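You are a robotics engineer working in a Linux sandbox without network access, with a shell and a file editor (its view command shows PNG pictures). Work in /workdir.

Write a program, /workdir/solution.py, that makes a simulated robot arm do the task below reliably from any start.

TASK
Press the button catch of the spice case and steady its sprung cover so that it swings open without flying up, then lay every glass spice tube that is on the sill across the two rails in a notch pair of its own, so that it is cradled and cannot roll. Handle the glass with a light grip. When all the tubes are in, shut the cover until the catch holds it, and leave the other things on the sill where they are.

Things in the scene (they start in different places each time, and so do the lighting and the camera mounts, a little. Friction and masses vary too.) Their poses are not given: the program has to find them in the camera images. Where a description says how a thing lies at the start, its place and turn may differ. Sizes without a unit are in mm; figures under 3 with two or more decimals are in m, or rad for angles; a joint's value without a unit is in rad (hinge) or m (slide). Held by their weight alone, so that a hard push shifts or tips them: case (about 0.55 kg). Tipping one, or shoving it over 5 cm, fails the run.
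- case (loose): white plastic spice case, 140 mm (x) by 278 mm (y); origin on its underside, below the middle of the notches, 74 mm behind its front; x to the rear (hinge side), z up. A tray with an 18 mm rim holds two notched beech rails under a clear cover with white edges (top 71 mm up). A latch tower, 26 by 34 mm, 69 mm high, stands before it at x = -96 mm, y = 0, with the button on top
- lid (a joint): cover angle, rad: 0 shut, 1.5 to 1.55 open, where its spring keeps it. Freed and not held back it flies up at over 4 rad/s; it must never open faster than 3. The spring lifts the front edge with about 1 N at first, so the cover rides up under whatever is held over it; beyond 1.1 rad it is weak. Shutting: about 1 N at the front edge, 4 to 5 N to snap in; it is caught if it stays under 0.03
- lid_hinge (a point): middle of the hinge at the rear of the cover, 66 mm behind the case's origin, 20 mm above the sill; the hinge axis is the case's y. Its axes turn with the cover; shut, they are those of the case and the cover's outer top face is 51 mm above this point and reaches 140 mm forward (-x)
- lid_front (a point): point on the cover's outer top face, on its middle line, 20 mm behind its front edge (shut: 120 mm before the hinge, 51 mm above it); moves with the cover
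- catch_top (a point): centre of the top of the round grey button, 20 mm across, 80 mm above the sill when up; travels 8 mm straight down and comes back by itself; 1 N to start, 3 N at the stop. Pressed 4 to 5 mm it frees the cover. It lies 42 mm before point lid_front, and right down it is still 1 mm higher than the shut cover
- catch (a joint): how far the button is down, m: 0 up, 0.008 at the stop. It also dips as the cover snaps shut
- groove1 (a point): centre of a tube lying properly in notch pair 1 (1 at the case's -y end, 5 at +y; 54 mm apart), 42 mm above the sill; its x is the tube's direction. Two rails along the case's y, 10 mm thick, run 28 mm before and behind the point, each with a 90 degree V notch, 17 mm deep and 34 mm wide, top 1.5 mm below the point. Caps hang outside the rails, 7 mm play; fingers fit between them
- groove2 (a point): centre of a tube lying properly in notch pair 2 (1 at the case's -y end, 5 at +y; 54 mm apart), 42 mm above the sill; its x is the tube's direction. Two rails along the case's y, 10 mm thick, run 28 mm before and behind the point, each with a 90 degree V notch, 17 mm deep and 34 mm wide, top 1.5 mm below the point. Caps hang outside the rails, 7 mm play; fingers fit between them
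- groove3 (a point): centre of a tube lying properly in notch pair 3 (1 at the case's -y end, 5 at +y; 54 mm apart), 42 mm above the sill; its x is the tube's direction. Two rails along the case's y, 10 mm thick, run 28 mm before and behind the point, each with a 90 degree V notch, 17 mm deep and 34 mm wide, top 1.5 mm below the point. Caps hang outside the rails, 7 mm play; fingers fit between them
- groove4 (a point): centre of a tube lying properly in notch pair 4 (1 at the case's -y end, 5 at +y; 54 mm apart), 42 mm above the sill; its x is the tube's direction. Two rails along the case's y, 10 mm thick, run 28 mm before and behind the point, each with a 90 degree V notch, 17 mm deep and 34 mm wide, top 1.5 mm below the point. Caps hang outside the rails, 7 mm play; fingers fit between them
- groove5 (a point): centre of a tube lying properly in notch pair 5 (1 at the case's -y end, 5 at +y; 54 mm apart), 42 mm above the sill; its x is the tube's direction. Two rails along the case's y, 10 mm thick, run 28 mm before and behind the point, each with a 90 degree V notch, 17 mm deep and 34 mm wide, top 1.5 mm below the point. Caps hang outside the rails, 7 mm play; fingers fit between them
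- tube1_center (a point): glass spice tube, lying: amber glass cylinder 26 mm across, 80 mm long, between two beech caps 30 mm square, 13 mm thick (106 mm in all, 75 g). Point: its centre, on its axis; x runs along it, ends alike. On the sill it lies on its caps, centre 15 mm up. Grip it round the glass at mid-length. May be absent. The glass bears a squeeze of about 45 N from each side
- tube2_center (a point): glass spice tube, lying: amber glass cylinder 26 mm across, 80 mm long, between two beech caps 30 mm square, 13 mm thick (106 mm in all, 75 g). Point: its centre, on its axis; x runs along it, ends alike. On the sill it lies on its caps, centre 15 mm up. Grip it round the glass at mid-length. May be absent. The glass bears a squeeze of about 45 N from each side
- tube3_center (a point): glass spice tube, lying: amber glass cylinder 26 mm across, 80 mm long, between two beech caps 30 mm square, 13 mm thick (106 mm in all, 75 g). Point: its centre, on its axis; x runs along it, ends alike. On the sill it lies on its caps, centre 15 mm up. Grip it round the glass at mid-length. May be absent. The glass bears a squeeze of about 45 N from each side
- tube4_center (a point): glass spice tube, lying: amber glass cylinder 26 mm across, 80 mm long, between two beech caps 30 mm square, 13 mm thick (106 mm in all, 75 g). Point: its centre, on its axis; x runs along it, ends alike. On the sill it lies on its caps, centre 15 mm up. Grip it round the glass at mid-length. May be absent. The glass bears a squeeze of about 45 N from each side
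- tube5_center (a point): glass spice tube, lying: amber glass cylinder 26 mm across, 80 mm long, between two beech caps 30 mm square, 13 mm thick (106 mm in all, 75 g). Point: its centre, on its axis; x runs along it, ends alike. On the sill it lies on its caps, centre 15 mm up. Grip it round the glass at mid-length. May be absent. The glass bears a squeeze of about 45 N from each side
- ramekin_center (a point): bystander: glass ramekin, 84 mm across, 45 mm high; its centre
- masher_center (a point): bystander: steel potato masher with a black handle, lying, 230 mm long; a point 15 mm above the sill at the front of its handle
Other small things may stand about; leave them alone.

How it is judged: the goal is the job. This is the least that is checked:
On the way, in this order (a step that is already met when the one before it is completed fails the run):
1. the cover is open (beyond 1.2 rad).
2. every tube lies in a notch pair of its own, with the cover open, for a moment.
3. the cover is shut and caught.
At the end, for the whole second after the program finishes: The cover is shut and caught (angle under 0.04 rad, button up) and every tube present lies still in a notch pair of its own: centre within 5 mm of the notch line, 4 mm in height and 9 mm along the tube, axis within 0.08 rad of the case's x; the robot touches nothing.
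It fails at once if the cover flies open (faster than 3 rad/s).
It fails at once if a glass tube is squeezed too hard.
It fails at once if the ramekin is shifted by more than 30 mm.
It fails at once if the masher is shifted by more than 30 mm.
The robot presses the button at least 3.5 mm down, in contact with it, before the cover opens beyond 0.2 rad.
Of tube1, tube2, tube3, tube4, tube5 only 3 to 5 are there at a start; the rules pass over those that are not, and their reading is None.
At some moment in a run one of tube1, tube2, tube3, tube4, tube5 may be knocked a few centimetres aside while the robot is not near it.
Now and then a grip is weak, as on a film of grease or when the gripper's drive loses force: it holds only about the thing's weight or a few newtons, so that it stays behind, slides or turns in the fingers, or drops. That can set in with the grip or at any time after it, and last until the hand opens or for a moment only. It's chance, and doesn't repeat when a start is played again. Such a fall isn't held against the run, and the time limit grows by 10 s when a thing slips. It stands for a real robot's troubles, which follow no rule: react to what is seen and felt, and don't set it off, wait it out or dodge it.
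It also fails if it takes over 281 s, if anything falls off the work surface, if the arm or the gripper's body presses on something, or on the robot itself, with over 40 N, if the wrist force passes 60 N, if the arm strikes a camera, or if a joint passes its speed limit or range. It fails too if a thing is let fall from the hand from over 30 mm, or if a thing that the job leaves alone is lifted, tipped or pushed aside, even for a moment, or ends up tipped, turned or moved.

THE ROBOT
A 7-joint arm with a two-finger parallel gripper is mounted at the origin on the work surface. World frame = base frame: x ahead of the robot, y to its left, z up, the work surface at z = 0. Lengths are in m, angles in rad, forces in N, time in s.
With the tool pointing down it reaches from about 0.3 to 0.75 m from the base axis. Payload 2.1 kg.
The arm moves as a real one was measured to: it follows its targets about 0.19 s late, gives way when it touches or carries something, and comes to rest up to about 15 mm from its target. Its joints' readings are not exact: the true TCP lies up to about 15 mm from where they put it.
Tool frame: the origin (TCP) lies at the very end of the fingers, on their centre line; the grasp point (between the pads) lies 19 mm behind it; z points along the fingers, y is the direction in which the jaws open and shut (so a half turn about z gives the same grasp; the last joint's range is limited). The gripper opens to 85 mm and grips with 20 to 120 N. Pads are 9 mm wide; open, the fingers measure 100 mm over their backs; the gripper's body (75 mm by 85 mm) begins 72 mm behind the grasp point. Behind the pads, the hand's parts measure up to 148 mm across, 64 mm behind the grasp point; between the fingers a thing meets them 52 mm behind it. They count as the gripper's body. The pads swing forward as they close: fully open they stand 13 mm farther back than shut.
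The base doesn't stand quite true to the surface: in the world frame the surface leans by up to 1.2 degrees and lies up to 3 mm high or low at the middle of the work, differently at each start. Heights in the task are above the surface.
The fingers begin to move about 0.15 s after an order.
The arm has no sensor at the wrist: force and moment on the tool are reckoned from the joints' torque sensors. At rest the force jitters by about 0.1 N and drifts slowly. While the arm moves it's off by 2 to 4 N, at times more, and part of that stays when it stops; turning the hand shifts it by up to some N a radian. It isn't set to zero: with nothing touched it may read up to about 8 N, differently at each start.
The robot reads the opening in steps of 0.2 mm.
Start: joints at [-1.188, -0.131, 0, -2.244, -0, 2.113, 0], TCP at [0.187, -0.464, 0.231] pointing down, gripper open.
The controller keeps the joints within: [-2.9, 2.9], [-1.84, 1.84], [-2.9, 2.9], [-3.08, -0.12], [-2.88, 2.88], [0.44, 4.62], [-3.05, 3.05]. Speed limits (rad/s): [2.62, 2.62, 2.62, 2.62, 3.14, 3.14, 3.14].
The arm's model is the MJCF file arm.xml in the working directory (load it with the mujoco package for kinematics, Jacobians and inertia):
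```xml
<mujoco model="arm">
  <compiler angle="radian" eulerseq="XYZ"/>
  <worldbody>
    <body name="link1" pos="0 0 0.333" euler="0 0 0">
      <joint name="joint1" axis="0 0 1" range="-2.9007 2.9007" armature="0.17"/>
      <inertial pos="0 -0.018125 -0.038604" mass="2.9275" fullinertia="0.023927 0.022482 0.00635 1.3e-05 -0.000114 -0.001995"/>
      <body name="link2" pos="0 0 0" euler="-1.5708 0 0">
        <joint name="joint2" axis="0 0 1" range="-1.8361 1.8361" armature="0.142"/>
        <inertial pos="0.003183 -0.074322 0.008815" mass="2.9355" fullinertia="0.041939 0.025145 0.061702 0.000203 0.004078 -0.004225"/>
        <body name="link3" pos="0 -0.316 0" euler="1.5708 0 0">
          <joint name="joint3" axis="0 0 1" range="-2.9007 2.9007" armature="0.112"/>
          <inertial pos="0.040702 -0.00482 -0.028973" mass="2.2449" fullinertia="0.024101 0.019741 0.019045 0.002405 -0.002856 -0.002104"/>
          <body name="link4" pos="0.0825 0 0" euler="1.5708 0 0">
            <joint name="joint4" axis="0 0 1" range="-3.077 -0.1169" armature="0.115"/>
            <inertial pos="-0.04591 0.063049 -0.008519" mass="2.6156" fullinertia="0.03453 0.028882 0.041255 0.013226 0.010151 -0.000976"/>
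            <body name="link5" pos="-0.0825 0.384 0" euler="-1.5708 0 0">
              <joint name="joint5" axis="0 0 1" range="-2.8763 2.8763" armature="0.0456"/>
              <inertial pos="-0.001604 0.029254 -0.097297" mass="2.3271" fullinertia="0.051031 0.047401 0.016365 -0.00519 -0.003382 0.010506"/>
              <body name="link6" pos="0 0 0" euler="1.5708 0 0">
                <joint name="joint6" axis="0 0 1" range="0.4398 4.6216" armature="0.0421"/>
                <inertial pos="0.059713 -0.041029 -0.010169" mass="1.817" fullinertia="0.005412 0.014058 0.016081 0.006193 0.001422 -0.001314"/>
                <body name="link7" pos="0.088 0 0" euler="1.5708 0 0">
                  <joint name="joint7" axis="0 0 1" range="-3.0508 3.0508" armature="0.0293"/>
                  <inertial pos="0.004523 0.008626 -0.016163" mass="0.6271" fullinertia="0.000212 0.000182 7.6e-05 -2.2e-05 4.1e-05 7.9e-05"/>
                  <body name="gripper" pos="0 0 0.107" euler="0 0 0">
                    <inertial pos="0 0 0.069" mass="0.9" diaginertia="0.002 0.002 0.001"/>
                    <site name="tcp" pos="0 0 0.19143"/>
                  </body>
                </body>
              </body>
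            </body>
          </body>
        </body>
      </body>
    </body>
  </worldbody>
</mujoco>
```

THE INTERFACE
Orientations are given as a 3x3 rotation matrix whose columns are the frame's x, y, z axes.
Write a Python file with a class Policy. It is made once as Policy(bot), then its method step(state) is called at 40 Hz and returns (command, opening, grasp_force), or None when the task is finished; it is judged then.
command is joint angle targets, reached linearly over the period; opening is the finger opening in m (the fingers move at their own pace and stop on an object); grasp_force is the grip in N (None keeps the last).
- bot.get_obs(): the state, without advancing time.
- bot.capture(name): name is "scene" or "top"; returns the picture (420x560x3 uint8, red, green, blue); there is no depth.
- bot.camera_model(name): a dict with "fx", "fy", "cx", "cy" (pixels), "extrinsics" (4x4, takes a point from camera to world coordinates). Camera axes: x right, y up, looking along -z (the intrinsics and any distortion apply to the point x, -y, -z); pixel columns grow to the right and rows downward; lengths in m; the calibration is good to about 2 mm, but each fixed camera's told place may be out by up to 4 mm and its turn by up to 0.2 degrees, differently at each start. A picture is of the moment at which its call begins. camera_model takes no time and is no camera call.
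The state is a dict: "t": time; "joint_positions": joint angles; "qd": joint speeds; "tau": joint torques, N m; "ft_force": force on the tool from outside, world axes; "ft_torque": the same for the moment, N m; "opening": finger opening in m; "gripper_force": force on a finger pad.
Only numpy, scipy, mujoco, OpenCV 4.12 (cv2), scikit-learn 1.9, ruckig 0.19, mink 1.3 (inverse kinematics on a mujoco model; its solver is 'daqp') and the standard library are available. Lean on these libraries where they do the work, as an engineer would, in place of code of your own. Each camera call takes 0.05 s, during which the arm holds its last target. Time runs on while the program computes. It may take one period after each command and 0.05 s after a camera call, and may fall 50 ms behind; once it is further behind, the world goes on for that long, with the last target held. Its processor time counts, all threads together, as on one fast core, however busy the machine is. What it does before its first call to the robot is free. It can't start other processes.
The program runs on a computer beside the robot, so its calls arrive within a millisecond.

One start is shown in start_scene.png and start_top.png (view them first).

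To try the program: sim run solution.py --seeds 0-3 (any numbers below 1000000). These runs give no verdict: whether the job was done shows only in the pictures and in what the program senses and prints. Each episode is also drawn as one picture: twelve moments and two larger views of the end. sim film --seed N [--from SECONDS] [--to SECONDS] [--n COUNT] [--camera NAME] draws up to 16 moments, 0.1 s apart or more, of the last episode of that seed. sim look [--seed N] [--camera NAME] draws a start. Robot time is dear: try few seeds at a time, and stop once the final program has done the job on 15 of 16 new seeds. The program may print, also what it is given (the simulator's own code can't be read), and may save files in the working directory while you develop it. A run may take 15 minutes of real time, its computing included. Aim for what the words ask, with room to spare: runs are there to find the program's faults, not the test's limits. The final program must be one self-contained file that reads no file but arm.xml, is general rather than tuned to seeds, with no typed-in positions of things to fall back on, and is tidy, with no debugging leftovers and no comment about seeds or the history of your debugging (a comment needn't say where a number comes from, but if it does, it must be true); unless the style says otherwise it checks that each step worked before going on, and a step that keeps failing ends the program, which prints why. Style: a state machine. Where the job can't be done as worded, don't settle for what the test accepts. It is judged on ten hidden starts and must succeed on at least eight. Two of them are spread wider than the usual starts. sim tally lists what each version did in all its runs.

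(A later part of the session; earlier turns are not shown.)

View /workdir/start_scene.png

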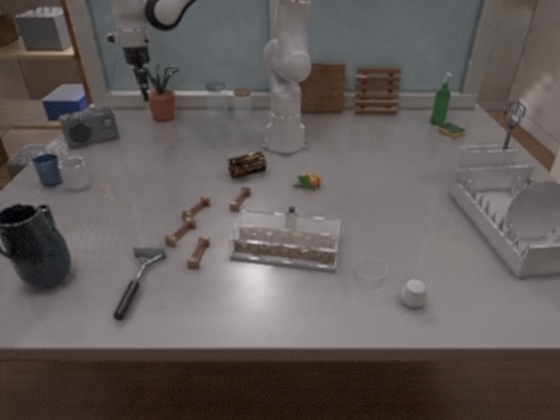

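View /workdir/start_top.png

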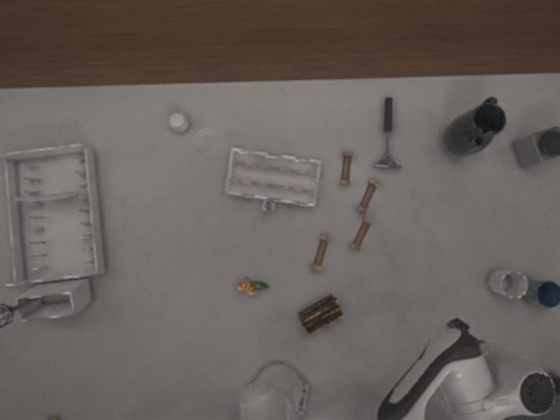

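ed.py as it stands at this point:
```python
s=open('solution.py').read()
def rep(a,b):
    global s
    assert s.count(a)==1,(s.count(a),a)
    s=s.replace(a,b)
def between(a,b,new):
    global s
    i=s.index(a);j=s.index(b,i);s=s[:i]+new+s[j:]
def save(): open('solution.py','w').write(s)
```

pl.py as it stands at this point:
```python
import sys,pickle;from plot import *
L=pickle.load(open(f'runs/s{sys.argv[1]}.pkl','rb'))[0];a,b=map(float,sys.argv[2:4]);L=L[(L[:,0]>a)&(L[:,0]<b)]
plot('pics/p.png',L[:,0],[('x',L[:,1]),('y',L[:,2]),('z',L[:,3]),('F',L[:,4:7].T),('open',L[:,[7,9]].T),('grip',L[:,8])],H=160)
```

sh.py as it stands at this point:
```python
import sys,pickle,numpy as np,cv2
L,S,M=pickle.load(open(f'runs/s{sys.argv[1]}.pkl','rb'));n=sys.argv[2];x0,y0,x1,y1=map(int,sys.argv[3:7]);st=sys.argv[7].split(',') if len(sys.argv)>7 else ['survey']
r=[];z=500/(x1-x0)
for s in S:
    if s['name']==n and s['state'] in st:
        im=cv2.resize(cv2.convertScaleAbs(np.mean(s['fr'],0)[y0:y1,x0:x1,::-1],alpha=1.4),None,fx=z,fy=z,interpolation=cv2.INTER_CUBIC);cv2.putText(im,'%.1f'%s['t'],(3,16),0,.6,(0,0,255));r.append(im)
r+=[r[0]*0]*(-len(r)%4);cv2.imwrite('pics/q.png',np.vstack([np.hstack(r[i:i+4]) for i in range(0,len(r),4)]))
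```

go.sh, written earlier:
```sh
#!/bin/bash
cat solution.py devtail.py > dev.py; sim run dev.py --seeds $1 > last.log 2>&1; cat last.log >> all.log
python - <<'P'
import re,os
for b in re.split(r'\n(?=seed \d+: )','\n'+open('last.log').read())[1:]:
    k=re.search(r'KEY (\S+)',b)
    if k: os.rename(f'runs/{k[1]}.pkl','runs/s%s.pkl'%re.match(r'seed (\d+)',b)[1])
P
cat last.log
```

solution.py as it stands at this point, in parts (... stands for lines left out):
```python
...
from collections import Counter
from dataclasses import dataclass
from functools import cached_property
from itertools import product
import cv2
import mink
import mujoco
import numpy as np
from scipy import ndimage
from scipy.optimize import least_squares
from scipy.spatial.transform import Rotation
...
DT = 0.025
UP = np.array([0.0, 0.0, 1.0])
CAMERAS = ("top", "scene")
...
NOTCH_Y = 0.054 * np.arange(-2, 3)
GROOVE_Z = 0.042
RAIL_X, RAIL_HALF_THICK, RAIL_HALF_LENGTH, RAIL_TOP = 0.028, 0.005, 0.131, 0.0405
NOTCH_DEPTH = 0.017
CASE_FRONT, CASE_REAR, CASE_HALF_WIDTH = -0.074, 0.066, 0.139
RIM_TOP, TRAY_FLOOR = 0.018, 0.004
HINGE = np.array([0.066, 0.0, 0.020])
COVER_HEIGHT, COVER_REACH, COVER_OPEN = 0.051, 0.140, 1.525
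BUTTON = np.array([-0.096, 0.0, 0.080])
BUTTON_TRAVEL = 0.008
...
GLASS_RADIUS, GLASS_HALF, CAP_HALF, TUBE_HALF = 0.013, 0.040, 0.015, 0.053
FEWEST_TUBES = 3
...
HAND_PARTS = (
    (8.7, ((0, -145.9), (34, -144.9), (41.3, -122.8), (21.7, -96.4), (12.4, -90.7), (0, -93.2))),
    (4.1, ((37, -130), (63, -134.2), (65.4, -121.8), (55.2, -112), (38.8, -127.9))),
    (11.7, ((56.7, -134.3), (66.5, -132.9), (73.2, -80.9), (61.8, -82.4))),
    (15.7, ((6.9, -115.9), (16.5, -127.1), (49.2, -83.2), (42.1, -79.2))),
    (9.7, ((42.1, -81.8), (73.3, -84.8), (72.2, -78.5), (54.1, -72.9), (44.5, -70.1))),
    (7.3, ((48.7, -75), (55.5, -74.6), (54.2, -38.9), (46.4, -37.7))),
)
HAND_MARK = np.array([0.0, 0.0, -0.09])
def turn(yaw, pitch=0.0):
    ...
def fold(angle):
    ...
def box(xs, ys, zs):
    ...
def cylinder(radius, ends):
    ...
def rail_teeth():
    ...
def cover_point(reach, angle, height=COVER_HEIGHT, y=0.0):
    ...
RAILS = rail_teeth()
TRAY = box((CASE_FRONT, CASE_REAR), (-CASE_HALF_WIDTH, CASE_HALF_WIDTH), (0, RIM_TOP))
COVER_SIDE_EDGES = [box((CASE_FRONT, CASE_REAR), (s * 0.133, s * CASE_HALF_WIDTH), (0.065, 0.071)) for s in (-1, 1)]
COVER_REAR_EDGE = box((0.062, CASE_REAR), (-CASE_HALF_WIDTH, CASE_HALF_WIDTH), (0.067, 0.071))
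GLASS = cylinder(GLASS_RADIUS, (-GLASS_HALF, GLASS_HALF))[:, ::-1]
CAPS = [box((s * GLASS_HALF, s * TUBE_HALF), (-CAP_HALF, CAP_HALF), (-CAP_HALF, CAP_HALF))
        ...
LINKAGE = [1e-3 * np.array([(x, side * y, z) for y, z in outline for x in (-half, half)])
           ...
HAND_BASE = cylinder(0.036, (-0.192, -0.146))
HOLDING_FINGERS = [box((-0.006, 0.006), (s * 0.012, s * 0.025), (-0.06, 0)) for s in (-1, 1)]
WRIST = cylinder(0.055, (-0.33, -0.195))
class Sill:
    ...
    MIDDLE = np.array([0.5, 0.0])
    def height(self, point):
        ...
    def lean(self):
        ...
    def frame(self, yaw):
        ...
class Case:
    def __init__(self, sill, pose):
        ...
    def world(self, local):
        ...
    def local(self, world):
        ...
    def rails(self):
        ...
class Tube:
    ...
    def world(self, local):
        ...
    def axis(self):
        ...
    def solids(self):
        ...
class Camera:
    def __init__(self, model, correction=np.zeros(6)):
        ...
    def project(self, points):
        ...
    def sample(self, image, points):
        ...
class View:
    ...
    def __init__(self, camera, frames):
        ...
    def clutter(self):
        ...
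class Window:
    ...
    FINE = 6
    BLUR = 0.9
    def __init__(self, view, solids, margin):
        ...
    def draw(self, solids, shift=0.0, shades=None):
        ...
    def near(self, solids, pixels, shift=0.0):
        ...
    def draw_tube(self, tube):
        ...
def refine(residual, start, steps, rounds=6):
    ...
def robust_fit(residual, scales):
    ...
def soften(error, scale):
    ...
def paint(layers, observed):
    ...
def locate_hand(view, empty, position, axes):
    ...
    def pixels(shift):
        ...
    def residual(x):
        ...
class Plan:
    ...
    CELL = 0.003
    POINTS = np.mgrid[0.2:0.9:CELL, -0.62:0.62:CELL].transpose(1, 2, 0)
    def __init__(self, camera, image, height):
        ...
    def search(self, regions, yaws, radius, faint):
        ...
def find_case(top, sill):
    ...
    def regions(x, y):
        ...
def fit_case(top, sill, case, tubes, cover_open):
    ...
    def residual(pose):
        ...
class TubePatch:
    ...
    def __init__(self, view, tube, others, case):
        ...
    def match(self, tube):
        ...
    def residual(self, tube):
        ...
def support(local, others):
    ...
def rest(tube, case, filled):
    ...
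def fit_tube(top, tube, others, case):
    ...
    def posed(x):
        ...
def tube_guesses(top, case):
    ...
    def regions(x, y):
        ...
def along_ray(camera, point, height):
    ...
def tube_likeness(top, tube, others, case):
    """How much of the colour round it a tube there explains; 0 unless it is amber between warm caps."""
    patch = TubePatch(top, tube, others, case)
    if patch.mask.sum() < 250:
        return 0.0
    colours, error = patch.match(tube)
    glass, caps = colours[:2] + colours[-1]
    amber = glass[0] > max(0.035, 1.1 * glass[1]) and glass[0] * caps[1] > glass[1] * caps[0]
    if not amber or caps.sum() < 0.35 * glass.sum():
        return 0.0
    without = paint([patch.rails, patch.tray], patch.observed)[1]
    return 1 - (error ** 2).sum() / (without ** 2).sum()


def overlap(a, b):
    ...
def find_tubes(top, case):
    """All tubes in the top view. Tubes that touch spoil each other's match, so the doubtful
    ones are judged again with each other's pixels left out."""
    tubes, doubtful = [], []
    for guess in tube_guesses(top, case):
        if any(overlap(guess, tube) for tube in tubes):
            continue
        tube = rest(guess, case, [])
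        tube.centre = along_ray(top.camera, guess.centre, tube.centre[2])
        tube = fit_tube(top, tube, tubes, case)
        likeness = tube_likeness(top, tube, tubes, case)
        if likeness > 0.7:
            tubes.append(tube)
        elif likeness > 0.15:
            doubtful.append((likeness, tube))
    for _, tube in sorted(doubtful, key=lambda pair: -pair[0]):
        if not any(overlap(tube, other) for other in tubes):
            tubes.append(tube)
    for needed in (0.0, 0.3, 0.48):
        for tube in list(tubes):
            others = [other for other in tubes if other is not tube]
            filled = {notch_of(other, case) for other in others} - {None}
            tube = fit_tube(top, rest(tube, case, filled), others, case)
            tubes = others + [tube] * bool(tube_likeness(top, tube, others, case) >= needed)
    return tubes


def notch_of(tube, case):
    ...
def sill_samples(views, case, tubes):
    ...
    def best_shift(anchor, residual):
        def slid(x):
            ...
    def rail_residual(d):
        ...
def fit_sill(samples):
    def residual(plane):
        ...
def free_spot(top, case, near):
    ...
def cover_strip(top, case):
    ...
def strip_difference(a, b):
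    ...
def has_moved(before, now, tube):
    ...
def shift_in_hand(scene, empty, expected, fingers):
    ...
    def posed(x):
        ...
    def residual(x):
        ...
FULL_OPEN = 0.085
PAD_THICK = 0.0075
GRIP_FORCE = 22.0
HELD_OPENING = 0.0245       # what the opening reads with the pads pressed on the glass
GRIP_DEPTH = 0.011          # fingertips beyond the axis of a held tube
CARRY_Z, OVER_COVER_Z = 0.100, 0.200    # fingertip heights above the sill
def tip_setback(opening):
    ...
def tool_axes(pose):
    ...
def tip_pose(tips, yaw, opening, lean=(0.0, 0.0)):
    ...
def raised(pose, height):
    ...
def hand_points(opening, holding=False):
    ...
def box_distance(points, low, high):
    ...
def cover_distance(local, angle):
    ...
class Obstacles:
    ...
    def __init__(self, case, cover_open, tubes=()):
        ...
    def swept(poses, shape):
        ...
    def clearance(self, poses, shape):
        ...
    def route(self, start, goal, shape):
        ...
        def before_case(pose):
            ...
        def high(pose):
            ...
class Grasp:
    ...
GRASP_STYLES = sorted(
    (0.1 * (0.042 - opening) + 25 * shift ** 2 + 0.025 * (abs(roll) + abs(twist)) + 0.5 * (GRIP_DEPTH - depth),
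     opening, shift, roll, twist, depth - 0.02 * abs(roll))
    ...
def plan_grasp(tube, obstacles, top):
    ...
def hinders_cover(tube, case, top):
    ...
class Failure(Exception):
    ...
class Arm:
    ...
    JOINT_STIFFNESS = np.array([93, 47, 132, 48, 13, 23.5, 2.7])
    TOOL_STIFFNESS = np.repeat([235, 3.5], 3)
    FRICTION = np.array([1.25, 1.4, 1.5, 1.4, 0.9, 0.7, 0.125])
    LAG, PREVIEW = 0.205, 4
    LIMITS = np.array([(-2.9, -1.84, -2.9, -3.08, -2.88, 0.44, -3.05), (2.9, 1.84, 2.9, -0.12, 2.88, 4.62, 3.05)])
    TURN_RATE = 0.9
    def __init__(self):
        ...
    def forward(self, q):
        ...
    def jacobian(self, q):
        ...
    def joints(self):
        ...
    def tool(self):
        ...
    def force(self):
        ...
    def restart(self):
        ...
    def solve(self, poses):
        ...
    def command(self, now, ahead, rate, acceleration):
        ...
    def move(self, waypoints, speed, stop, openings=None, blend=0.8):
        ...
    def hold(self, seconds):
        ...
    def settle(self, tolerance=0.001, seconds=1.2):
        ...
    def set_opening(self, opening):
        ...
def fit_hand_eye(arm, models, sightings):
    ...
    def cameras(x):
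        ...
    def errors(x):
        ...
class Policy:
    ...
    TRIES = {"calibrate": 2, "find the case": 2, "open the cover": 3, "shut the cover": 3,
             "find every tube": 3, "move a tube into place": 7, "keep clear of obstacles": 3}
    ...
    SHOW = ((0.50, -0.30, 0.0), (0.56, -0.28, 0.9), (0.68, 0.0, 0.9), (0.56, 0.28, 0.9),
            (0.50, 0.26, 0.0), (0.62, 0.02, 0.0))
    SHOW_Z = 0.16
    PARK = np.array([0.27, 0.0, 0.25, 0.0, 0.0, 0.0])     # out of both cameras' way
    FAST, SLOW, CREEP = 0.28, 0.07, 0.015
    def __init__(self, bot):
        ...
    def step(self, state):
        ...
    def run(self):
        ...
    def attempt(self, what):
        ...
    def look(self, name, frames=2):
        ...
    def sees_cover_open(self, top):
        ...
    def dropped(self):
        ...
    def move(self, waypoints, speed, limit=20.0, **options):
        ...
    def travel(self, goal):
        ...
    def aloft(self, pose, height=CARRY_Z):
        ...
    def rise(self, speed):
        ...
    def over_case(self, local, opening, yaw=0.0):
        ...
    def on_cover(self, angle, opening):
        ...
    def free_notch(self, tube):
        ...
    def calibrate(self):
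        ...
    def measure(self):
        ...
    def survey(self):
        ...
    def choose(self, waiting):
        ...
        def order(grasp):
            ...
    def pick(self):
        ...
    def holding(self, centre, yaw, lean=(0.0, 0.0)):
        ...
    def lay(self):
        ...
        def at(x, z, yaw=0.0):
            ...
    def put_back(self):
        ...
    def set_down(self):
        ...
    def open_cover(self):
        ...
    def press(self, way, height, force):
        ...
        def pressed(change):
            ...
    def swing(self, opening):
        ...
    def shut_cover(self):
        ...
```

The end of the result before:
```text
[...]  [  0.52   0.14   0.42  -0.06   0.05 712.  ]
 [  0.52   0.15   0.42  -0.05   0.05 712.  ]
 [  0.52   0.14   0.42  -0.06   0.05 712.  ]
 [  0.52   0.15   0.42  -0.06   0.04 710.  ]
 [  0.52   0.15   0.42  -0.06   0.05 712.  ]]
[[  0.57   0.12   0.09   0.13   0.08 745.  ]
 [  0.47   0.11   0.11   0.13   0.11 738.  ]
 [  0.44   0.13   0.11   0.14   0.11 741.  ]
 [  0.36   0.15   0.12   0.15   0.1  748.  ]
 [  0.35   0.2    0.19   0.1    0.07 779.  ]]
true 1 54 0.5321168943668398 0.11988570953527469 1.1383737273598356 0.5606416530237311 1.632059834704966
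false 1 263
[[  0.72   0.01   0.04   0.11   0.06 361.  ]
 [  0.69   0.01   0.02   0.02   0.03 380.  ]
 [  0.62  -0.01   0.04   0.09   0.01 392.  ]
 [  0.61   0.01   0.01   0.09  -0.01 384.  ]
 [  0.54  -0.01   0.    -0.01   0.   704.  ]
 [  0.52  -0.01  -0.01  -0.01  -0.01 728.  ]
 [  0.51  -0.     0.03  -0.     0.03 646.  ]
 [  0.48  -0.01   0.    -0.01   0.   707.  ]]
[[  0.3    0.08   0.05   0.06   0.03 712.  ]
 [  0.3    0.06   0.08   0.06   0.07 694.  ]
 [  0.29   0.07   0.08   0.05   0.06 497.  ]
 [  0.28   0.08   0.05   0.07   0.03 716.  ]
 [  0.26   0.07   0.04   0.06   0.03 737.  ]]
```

```bash
cd /workdir; cat > e5.py <<'E'
from ed import *
rep("max(0.035, 1.1 * glass[1]) and glass[0] * caps[1] > glass[1] * caps[0]","max(0.035, 0.8 * glass[1]) and glass[0] * caps[1] > 1.25 * glass[1] * caps[0]")
rep("(0.0, 0.3, 0.48)","(0.0, 0.25, 0.38)")
save()
E
python e5.py; cp devtail.py devtail0.py; cat >> devtail.py <<'E'
_D=Policy
class Policy(_D):
    n=0;until=0;armed=None
    def step(s,st):
        r=super().step(st)
        if r is None: return r
        if s.name=='lay' and s.arm.opening==0 and s.n<3 and st['opening']>.02 and st['t']>s.until+6:
            x,y,z=s.case.local(s.arm.tool()[0]);k=int(s.models['top']['extrinsics'][2,3]*1e5)%3
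            hit=[x>-.06+.015*k and abs(y)<.13 and abs(fold(s.arm.pose[5]-s.case.yaw))<.1, abs(y)<.2 and x<-.12 and abs(y)>.0, x>-.02 and abs(y)<.13 and abs(fold(s.arm.pose[5]-s.case.yaw))<.1][s.n]
            if hit: s.n+=1;s.until=st['t']+.15;print('   INJECT',st['t'],np.round([x,y,z],3))
        return (r[0],.032,r[2]) if st['t']<s.until else r
E
./go.sh 6,7,9 | grep -v "shift_in\|fit_hand\|sill_s"; cp devtail.py devtail_inject.py; cp devtail0.py devtail.py
```

```text
seed 6: ran (131.79 s, 7.14 s of it while the program computed)
  peaks (forces smoothed over 0.04 s; joint_speed as a share of its limit): {'wrist_N': 10.77, 'joint_speed': 0.6}
  printed:
    0.0 calibrate->measure 
    13.4 measure->survey 
    15.8 survey->open_cover open=False [0.01] case=[ 0.6284 -0.0011 -0.0479] (-159 -327 15 -0.97) (-205 -137 15 -0.41) (-59 -239 15 -1.16)
         press [ 0.1  0.2 -0.9]
    15.8 open_cover->survey 
    30.9 survey->open_cover open=False [0.036] case=[ 0.6286 -0.0004 -0.0472] (-191 -77 15 -0.42) (-160 -328 15 -0.98) (-60 -240 15 -1.16)
         press [ 0.4  0.2 -1.3]
    33.7 open_cover->survey 
    46.6 survey->pick open=True [0.25] case=[ 0.628  -0.0037 -0.0296] (-192 -71 15 -0.44) (-165 -322 15 -0.99) (-63 -235 15 -1.18)
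    49.3 pick->lay clr 46 op 0.042/0.0242 held [ -0.7   0.  -10.9] lean [0. 0.]
       INJECT 61.675 [-0.029 -0.054  0.096]
    56.9 lay->survey 
    62.1 survey->pick open=True [0.255, 0.04] case=[ 0.6278 -0.0045 -0.0327] (-19 -46 51 -0.07) (-164 -321 15 -0.99) (-62 -235 15 -1.17)
    66.0 pick->survey clr 6 op 0.042/0.0420 held [ -0.7   0.  -10.9] lean [-0.01 -0.07]
    72.8 survey->pick open=True [0.252, 0.04] case=[ 0.6278 -0.0045 -0.0331] (-164 -321 15 -0.99) (-19 -46 52 -0.07) (-62 -235 15 -1.18)
    76.2 pick->survey clr 9 op 0.034/0.0340 held [ -0.7   0.  -10.9] lean [-0.01 -0.1 ]
    83.4 survey->pick open=True [0.256, 0.017] case=[ 0.6276 -0.005  -0.0314] (-19 -46 52 -0.07) (-164 -321 15 -0.99) (-63 -234 15 -1.17)
    86.8 pick->survey clr 9 op 0.034/0.0340 held [ -0.7   0.  -10.9] lean [-0.01 -0.1 ]
    94.1 survey->pick open=True [0.25, 0.028] case=[ 0.627  -0.0049 -0.0316] (-18 -46 52 -0.07) (-164 -321 15 -0.99) (-62 -234 15 -1.18)
    97.5 pick->survey clr 55 op 0.042/0.0420 held [ -0.7   0.  -10.9] lean [-0.01 -0.1 ]
    104.8 survey->pick open=True [0.253, 0.033] case=[ 0.6269 -0.005  -0.0311] (-18 -46 52 -0.07) (-164 -320 15 -0.99) (-62 -234 15 -1.18)
    108.2 pick->survey clr 55 op 0.042/0.0420 held [ -0.7   0.  -10.9] lean [-0.01 -0.1 ]
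    115.5 survey->pick open=True [0.252, 0.015] case=[ 0.6263 -0.0051 -0.0305] (-17 -46 52 -0.07) (-163 -320 15 -0.99) (-61 -234 15 -1.18)
    119.0 pick->survey clr 54 op 0.042/0.0420 held [ -0.7   0.  -10.9] lean [-0.01 -0.1 ]
    Stopped in state survey: could not move a tube into place in 7 tries.
    KEY 1.38255
seed 7: ran (150.52 s, 5.8 s of it while the program computed)
  peaks (forces smoothed over 0.04 s; joint_speed as a share of its limit): {'wrist_N': 15.34, 'joint_speed': 0.6}
  printed:
    0.0 calibrate->measure 
    13.4 measure->survey 
    15.8 survey->open_cover open=False [0.004] case=[ 0.5253  0.1004 -0.1603] (100 -299 15 -0.72) (-43 -449 15 -1.52) (3 -346 15 -1.30)
         press [ 0.3 -0.  -1.9]
    15.8 open_cover->survey 
    31.2 survey->pick open=True [0.15] case=[ 0.525  0.1   -0.161] (100 -299 15 -0.72) (-46 -450 15 -1.43) (-34 -371 15 -1.24)
    34.0 pick->lay clr 94 op 0.042/0.0242 held [ -0.    0.  -10.8] lean [0. 0.]
       INJECT 48.05 [-0.028 -0.109  0.097]
    42.4 lay->survey 
    48.5 survey->pick open=True [0.153, 0.013] case=[ 0.5249  0.0998 -0.1618] (-20 -107 45 0.02) (-45 -450 15 -1.43) (-34 -371 15 -1.24)
    52.0 pick->lay clr 20 op 0.042/0.0240 held [-13.7  -0.  -11.7] lean [-0.02 -0.17]
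       INJECT 61.2833 [-0.121 -0.096  0.198]
    59.4 lay->survey 
    61.7 survey->pick open=True [0.149, 0.017] case=[ 0.5249  0.0996 -0.1616] (-185 -70 15 1.42) (-45 -450 15 -1.43) (-34 -370 15 -1.24)
    64.2 pick->lay clr 11 op 0.042/0.0242 held [  0.    0.  -10.7] lean [0. 0.]
       INJECT 79.1583 [-0.019 -0.108  0.087]
    74.0 lay->survey 
    79.6 survey->pick open=True [0.149, 0.019] case=[ 0.5248  0.0989 -0.1615] (-46 -450 15 -1.40) N0[-5.6 1.1 -0.01] (-185 -69 15 1.42)
    83.1 pick->lay clr 273 op 0.042/0.0242 held [ -0.   -0.  -10.8] lean [0. 0.]
    93.0 lay->survey 
    104.2 survey->pick open=True [0.157, 0.014] case=[ 0.5248  0.099  -0.1617] N0[-5.8 1.2 -0.01] N1[1.1 1.2 0.01] (-185 -69 15 1.41)
    105.9 pick->lay clr 47 op 0.042/0.0242 held [ -0.1  -0.  -11.1] lean [0. 0.]
    115.0 lay->survey 
    124.9 survey->shut_cover open=True [0.142, 0.031] case=[ 0.5248  0.0988 -0.1611] N0[-5.8 1.4 -0.01] N2[1.1 1.5 -0.01] N1[0.8 1.6 0.01]
         press [ 1.9  0.5 -3.4]
    126.8 shut_cover->survey 
    146.1 survey->None open=False [0.004, 0.139] case=[ 0.5248  0.0988 -0.1611] N0[-5.8 1.4 -0.01] N2[1.1 1.5 -0.01] N1[0.8 1.6 0.01]
    Done: 3 tubes lie in their notches and the cover is shut.
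    KEY 1.37013
seed 9: ran (172.1 s, 5.83 s of it while the program computed)
  peaks (forces smoothed over 0.04 s; joint_speed as a share of its limit): {'wrist_N': 13.89, 'joint_speed': 0.6}
  printed:
    0.0 calibrate->measure 
    13.3 measure->survey 
    15.7 survey->open_cover open=False [0.005] case=[0.5643 0.12   0.1095] (-108 -411 15 -0.78) (-86 -535 15 0.77) (-256 -355 15 -1.52)
         press [ 0.2 -0.1 -1.2]
    15.7 open_cover->survey 
    30.6 survey->pick open=True [0.169] case=[0.5642 0.1197 0.109 ] (-108 -411 15 -0.78) (-85 -535 15 0.77) (-256 -355 15 -1.52)
    33.2 pick->lay clr 66 op 0.042/0.0242 held [ -0.3   0.  -10.7] lean [0. 0.]
       INJECT 47.7917 [-0.029 -0.108  0.097]
    42.8 lay->survey 
    48.2 survey->pick open=True [0.169, 0.017] case=[0.5641 0.1195 0.1085] (-154 -362 15 -0.77) (-85 -535 15 0.77) (-18 -106 45 0.01)
    51.9 pick->lay clr 18 op 0.042/0.0240 held [ -6.8  -0.  -11.5] lean [ 0.02 -0.17]
       INJECT 61.3167 [-0.123 -0.102  0.199]
    59.5 lay->survey 
    61.7 survey->pick open=True [0.168, 0.021] case=[0.5641 0.1205 0.1094] (-154 -363 15 -0.78) (-86 -536 15 0.77) (-171 -163 15 1.55)
    64.6 pick->lay clr 131 op 0.042/0.0242 held [ -0.1  -0.  -10.9] lean [0. 0.]
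       INJECT 79.1917 [-0.02  -0.108  0.086]
    74.4 lay->survey 
    79.6 survey->pick open=True [0.169, 0.021] case=[0.5642 0.1201 0.1116] (-155 -362 15 -0.78) (-87 -535 15 0.77) (-16 -107 45 0.00)
    83.4 pick->lay clr 18 op 0.042/0.0240 held [ -6.7  -0.  -11.4] lean [ 0.02 -0.15]
    92.3 lay->survey 
    104.2 survey->pick open=True [0.172, 0.013] case=[0.5642 0.1201 0.1117] (-155 -362 15 -0.78) (-87 -535 15 0.77) N0[-1.0 1.6 -0.01]
    106.1 pick->lay clr 146 op 0.042/0.0242 held [ -0.1  -0.  -10.8] lean [0. 0.]
    115.5 lay->survey 
    126.2 survey->pick open=True [0.17, 0.018] case=[0.5643 0.1201 0.1122] (-87 -535 15 0.77) N0[-1.3 1.8 -0.01] N1[-0.5 1.2 -0.00]
    128.2 pick->lay clr 367 op 0.042/0.0242 held [  0.1   0.  -11. ] lean [0. 0.]
    136.9 lay->survey 
    148.3 survey->shut_cover open=True [0.169, 0.018] case=[0.5643 0.1201 0.1126] N0[-1.1 1.7 -0.01] N2[-2.1 1.0 0.00] N1[-0.6 1.2 -0.00]
         press [ 2.   0.9 -2.8]
    150.2 shut_cover->survey 
    167.9 survey->None open=False [0.007, 0.168] case=[0.5643 0.1201 0.1126] N0[-1.1 1.7 -0.01] N2[-2.1 1.0 0.00] N1[-0.6 1.2 -0.00]
    Done: 3 tubes lie in their notches and the cover is shut.
    KEY 1.39112
seed 6 drawn, picture: /workdir/pics/film_40_6.png
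seed 7 drawn, picture: /workdir/pics/film_40_7.png
seed 9 drawn, picture: /workdir/pics/film_40_9.png
3 run
```

```bash
cd /workdir; python pl.py 6 21 44; cp pics/p.png pics/p2.png; python pl.py 6 66 84; python sh.py 6 top 200 95 320 205; cp pics/q.png pics/q2.png;  python sh.py 6 scene 210 190 350 310 survey; grep -A3 "^seed 6" last.log | tail -1; grep sill_s last.log
```

View /workdir/pics/p2.png

View /workdir/pics/p.png

View /workdir/pics/q2.png

View /workdir/pics/q.png

```text
3 run
         sill_samples (array([8.5, 6. , 5.5, 6.7]), array([ 0.6, -0.2, -0.2,  0. ]), array([ 0.008, -0.01 ,  0.007]))
         sill_samples (array([-0.1, -4.5, -1.5,  6. ]), array([ 0.1, -0.3,  0.2,  0.1]), array([0.0036, 0.0081, 0.0209]))
         sill_samples (array([5.1, 5.3, 7.4, 3. ]), array([-0.2, -0. ,  0.3,  0. ]), array([ 0.0042, -0.0124, -0.0037]))
```

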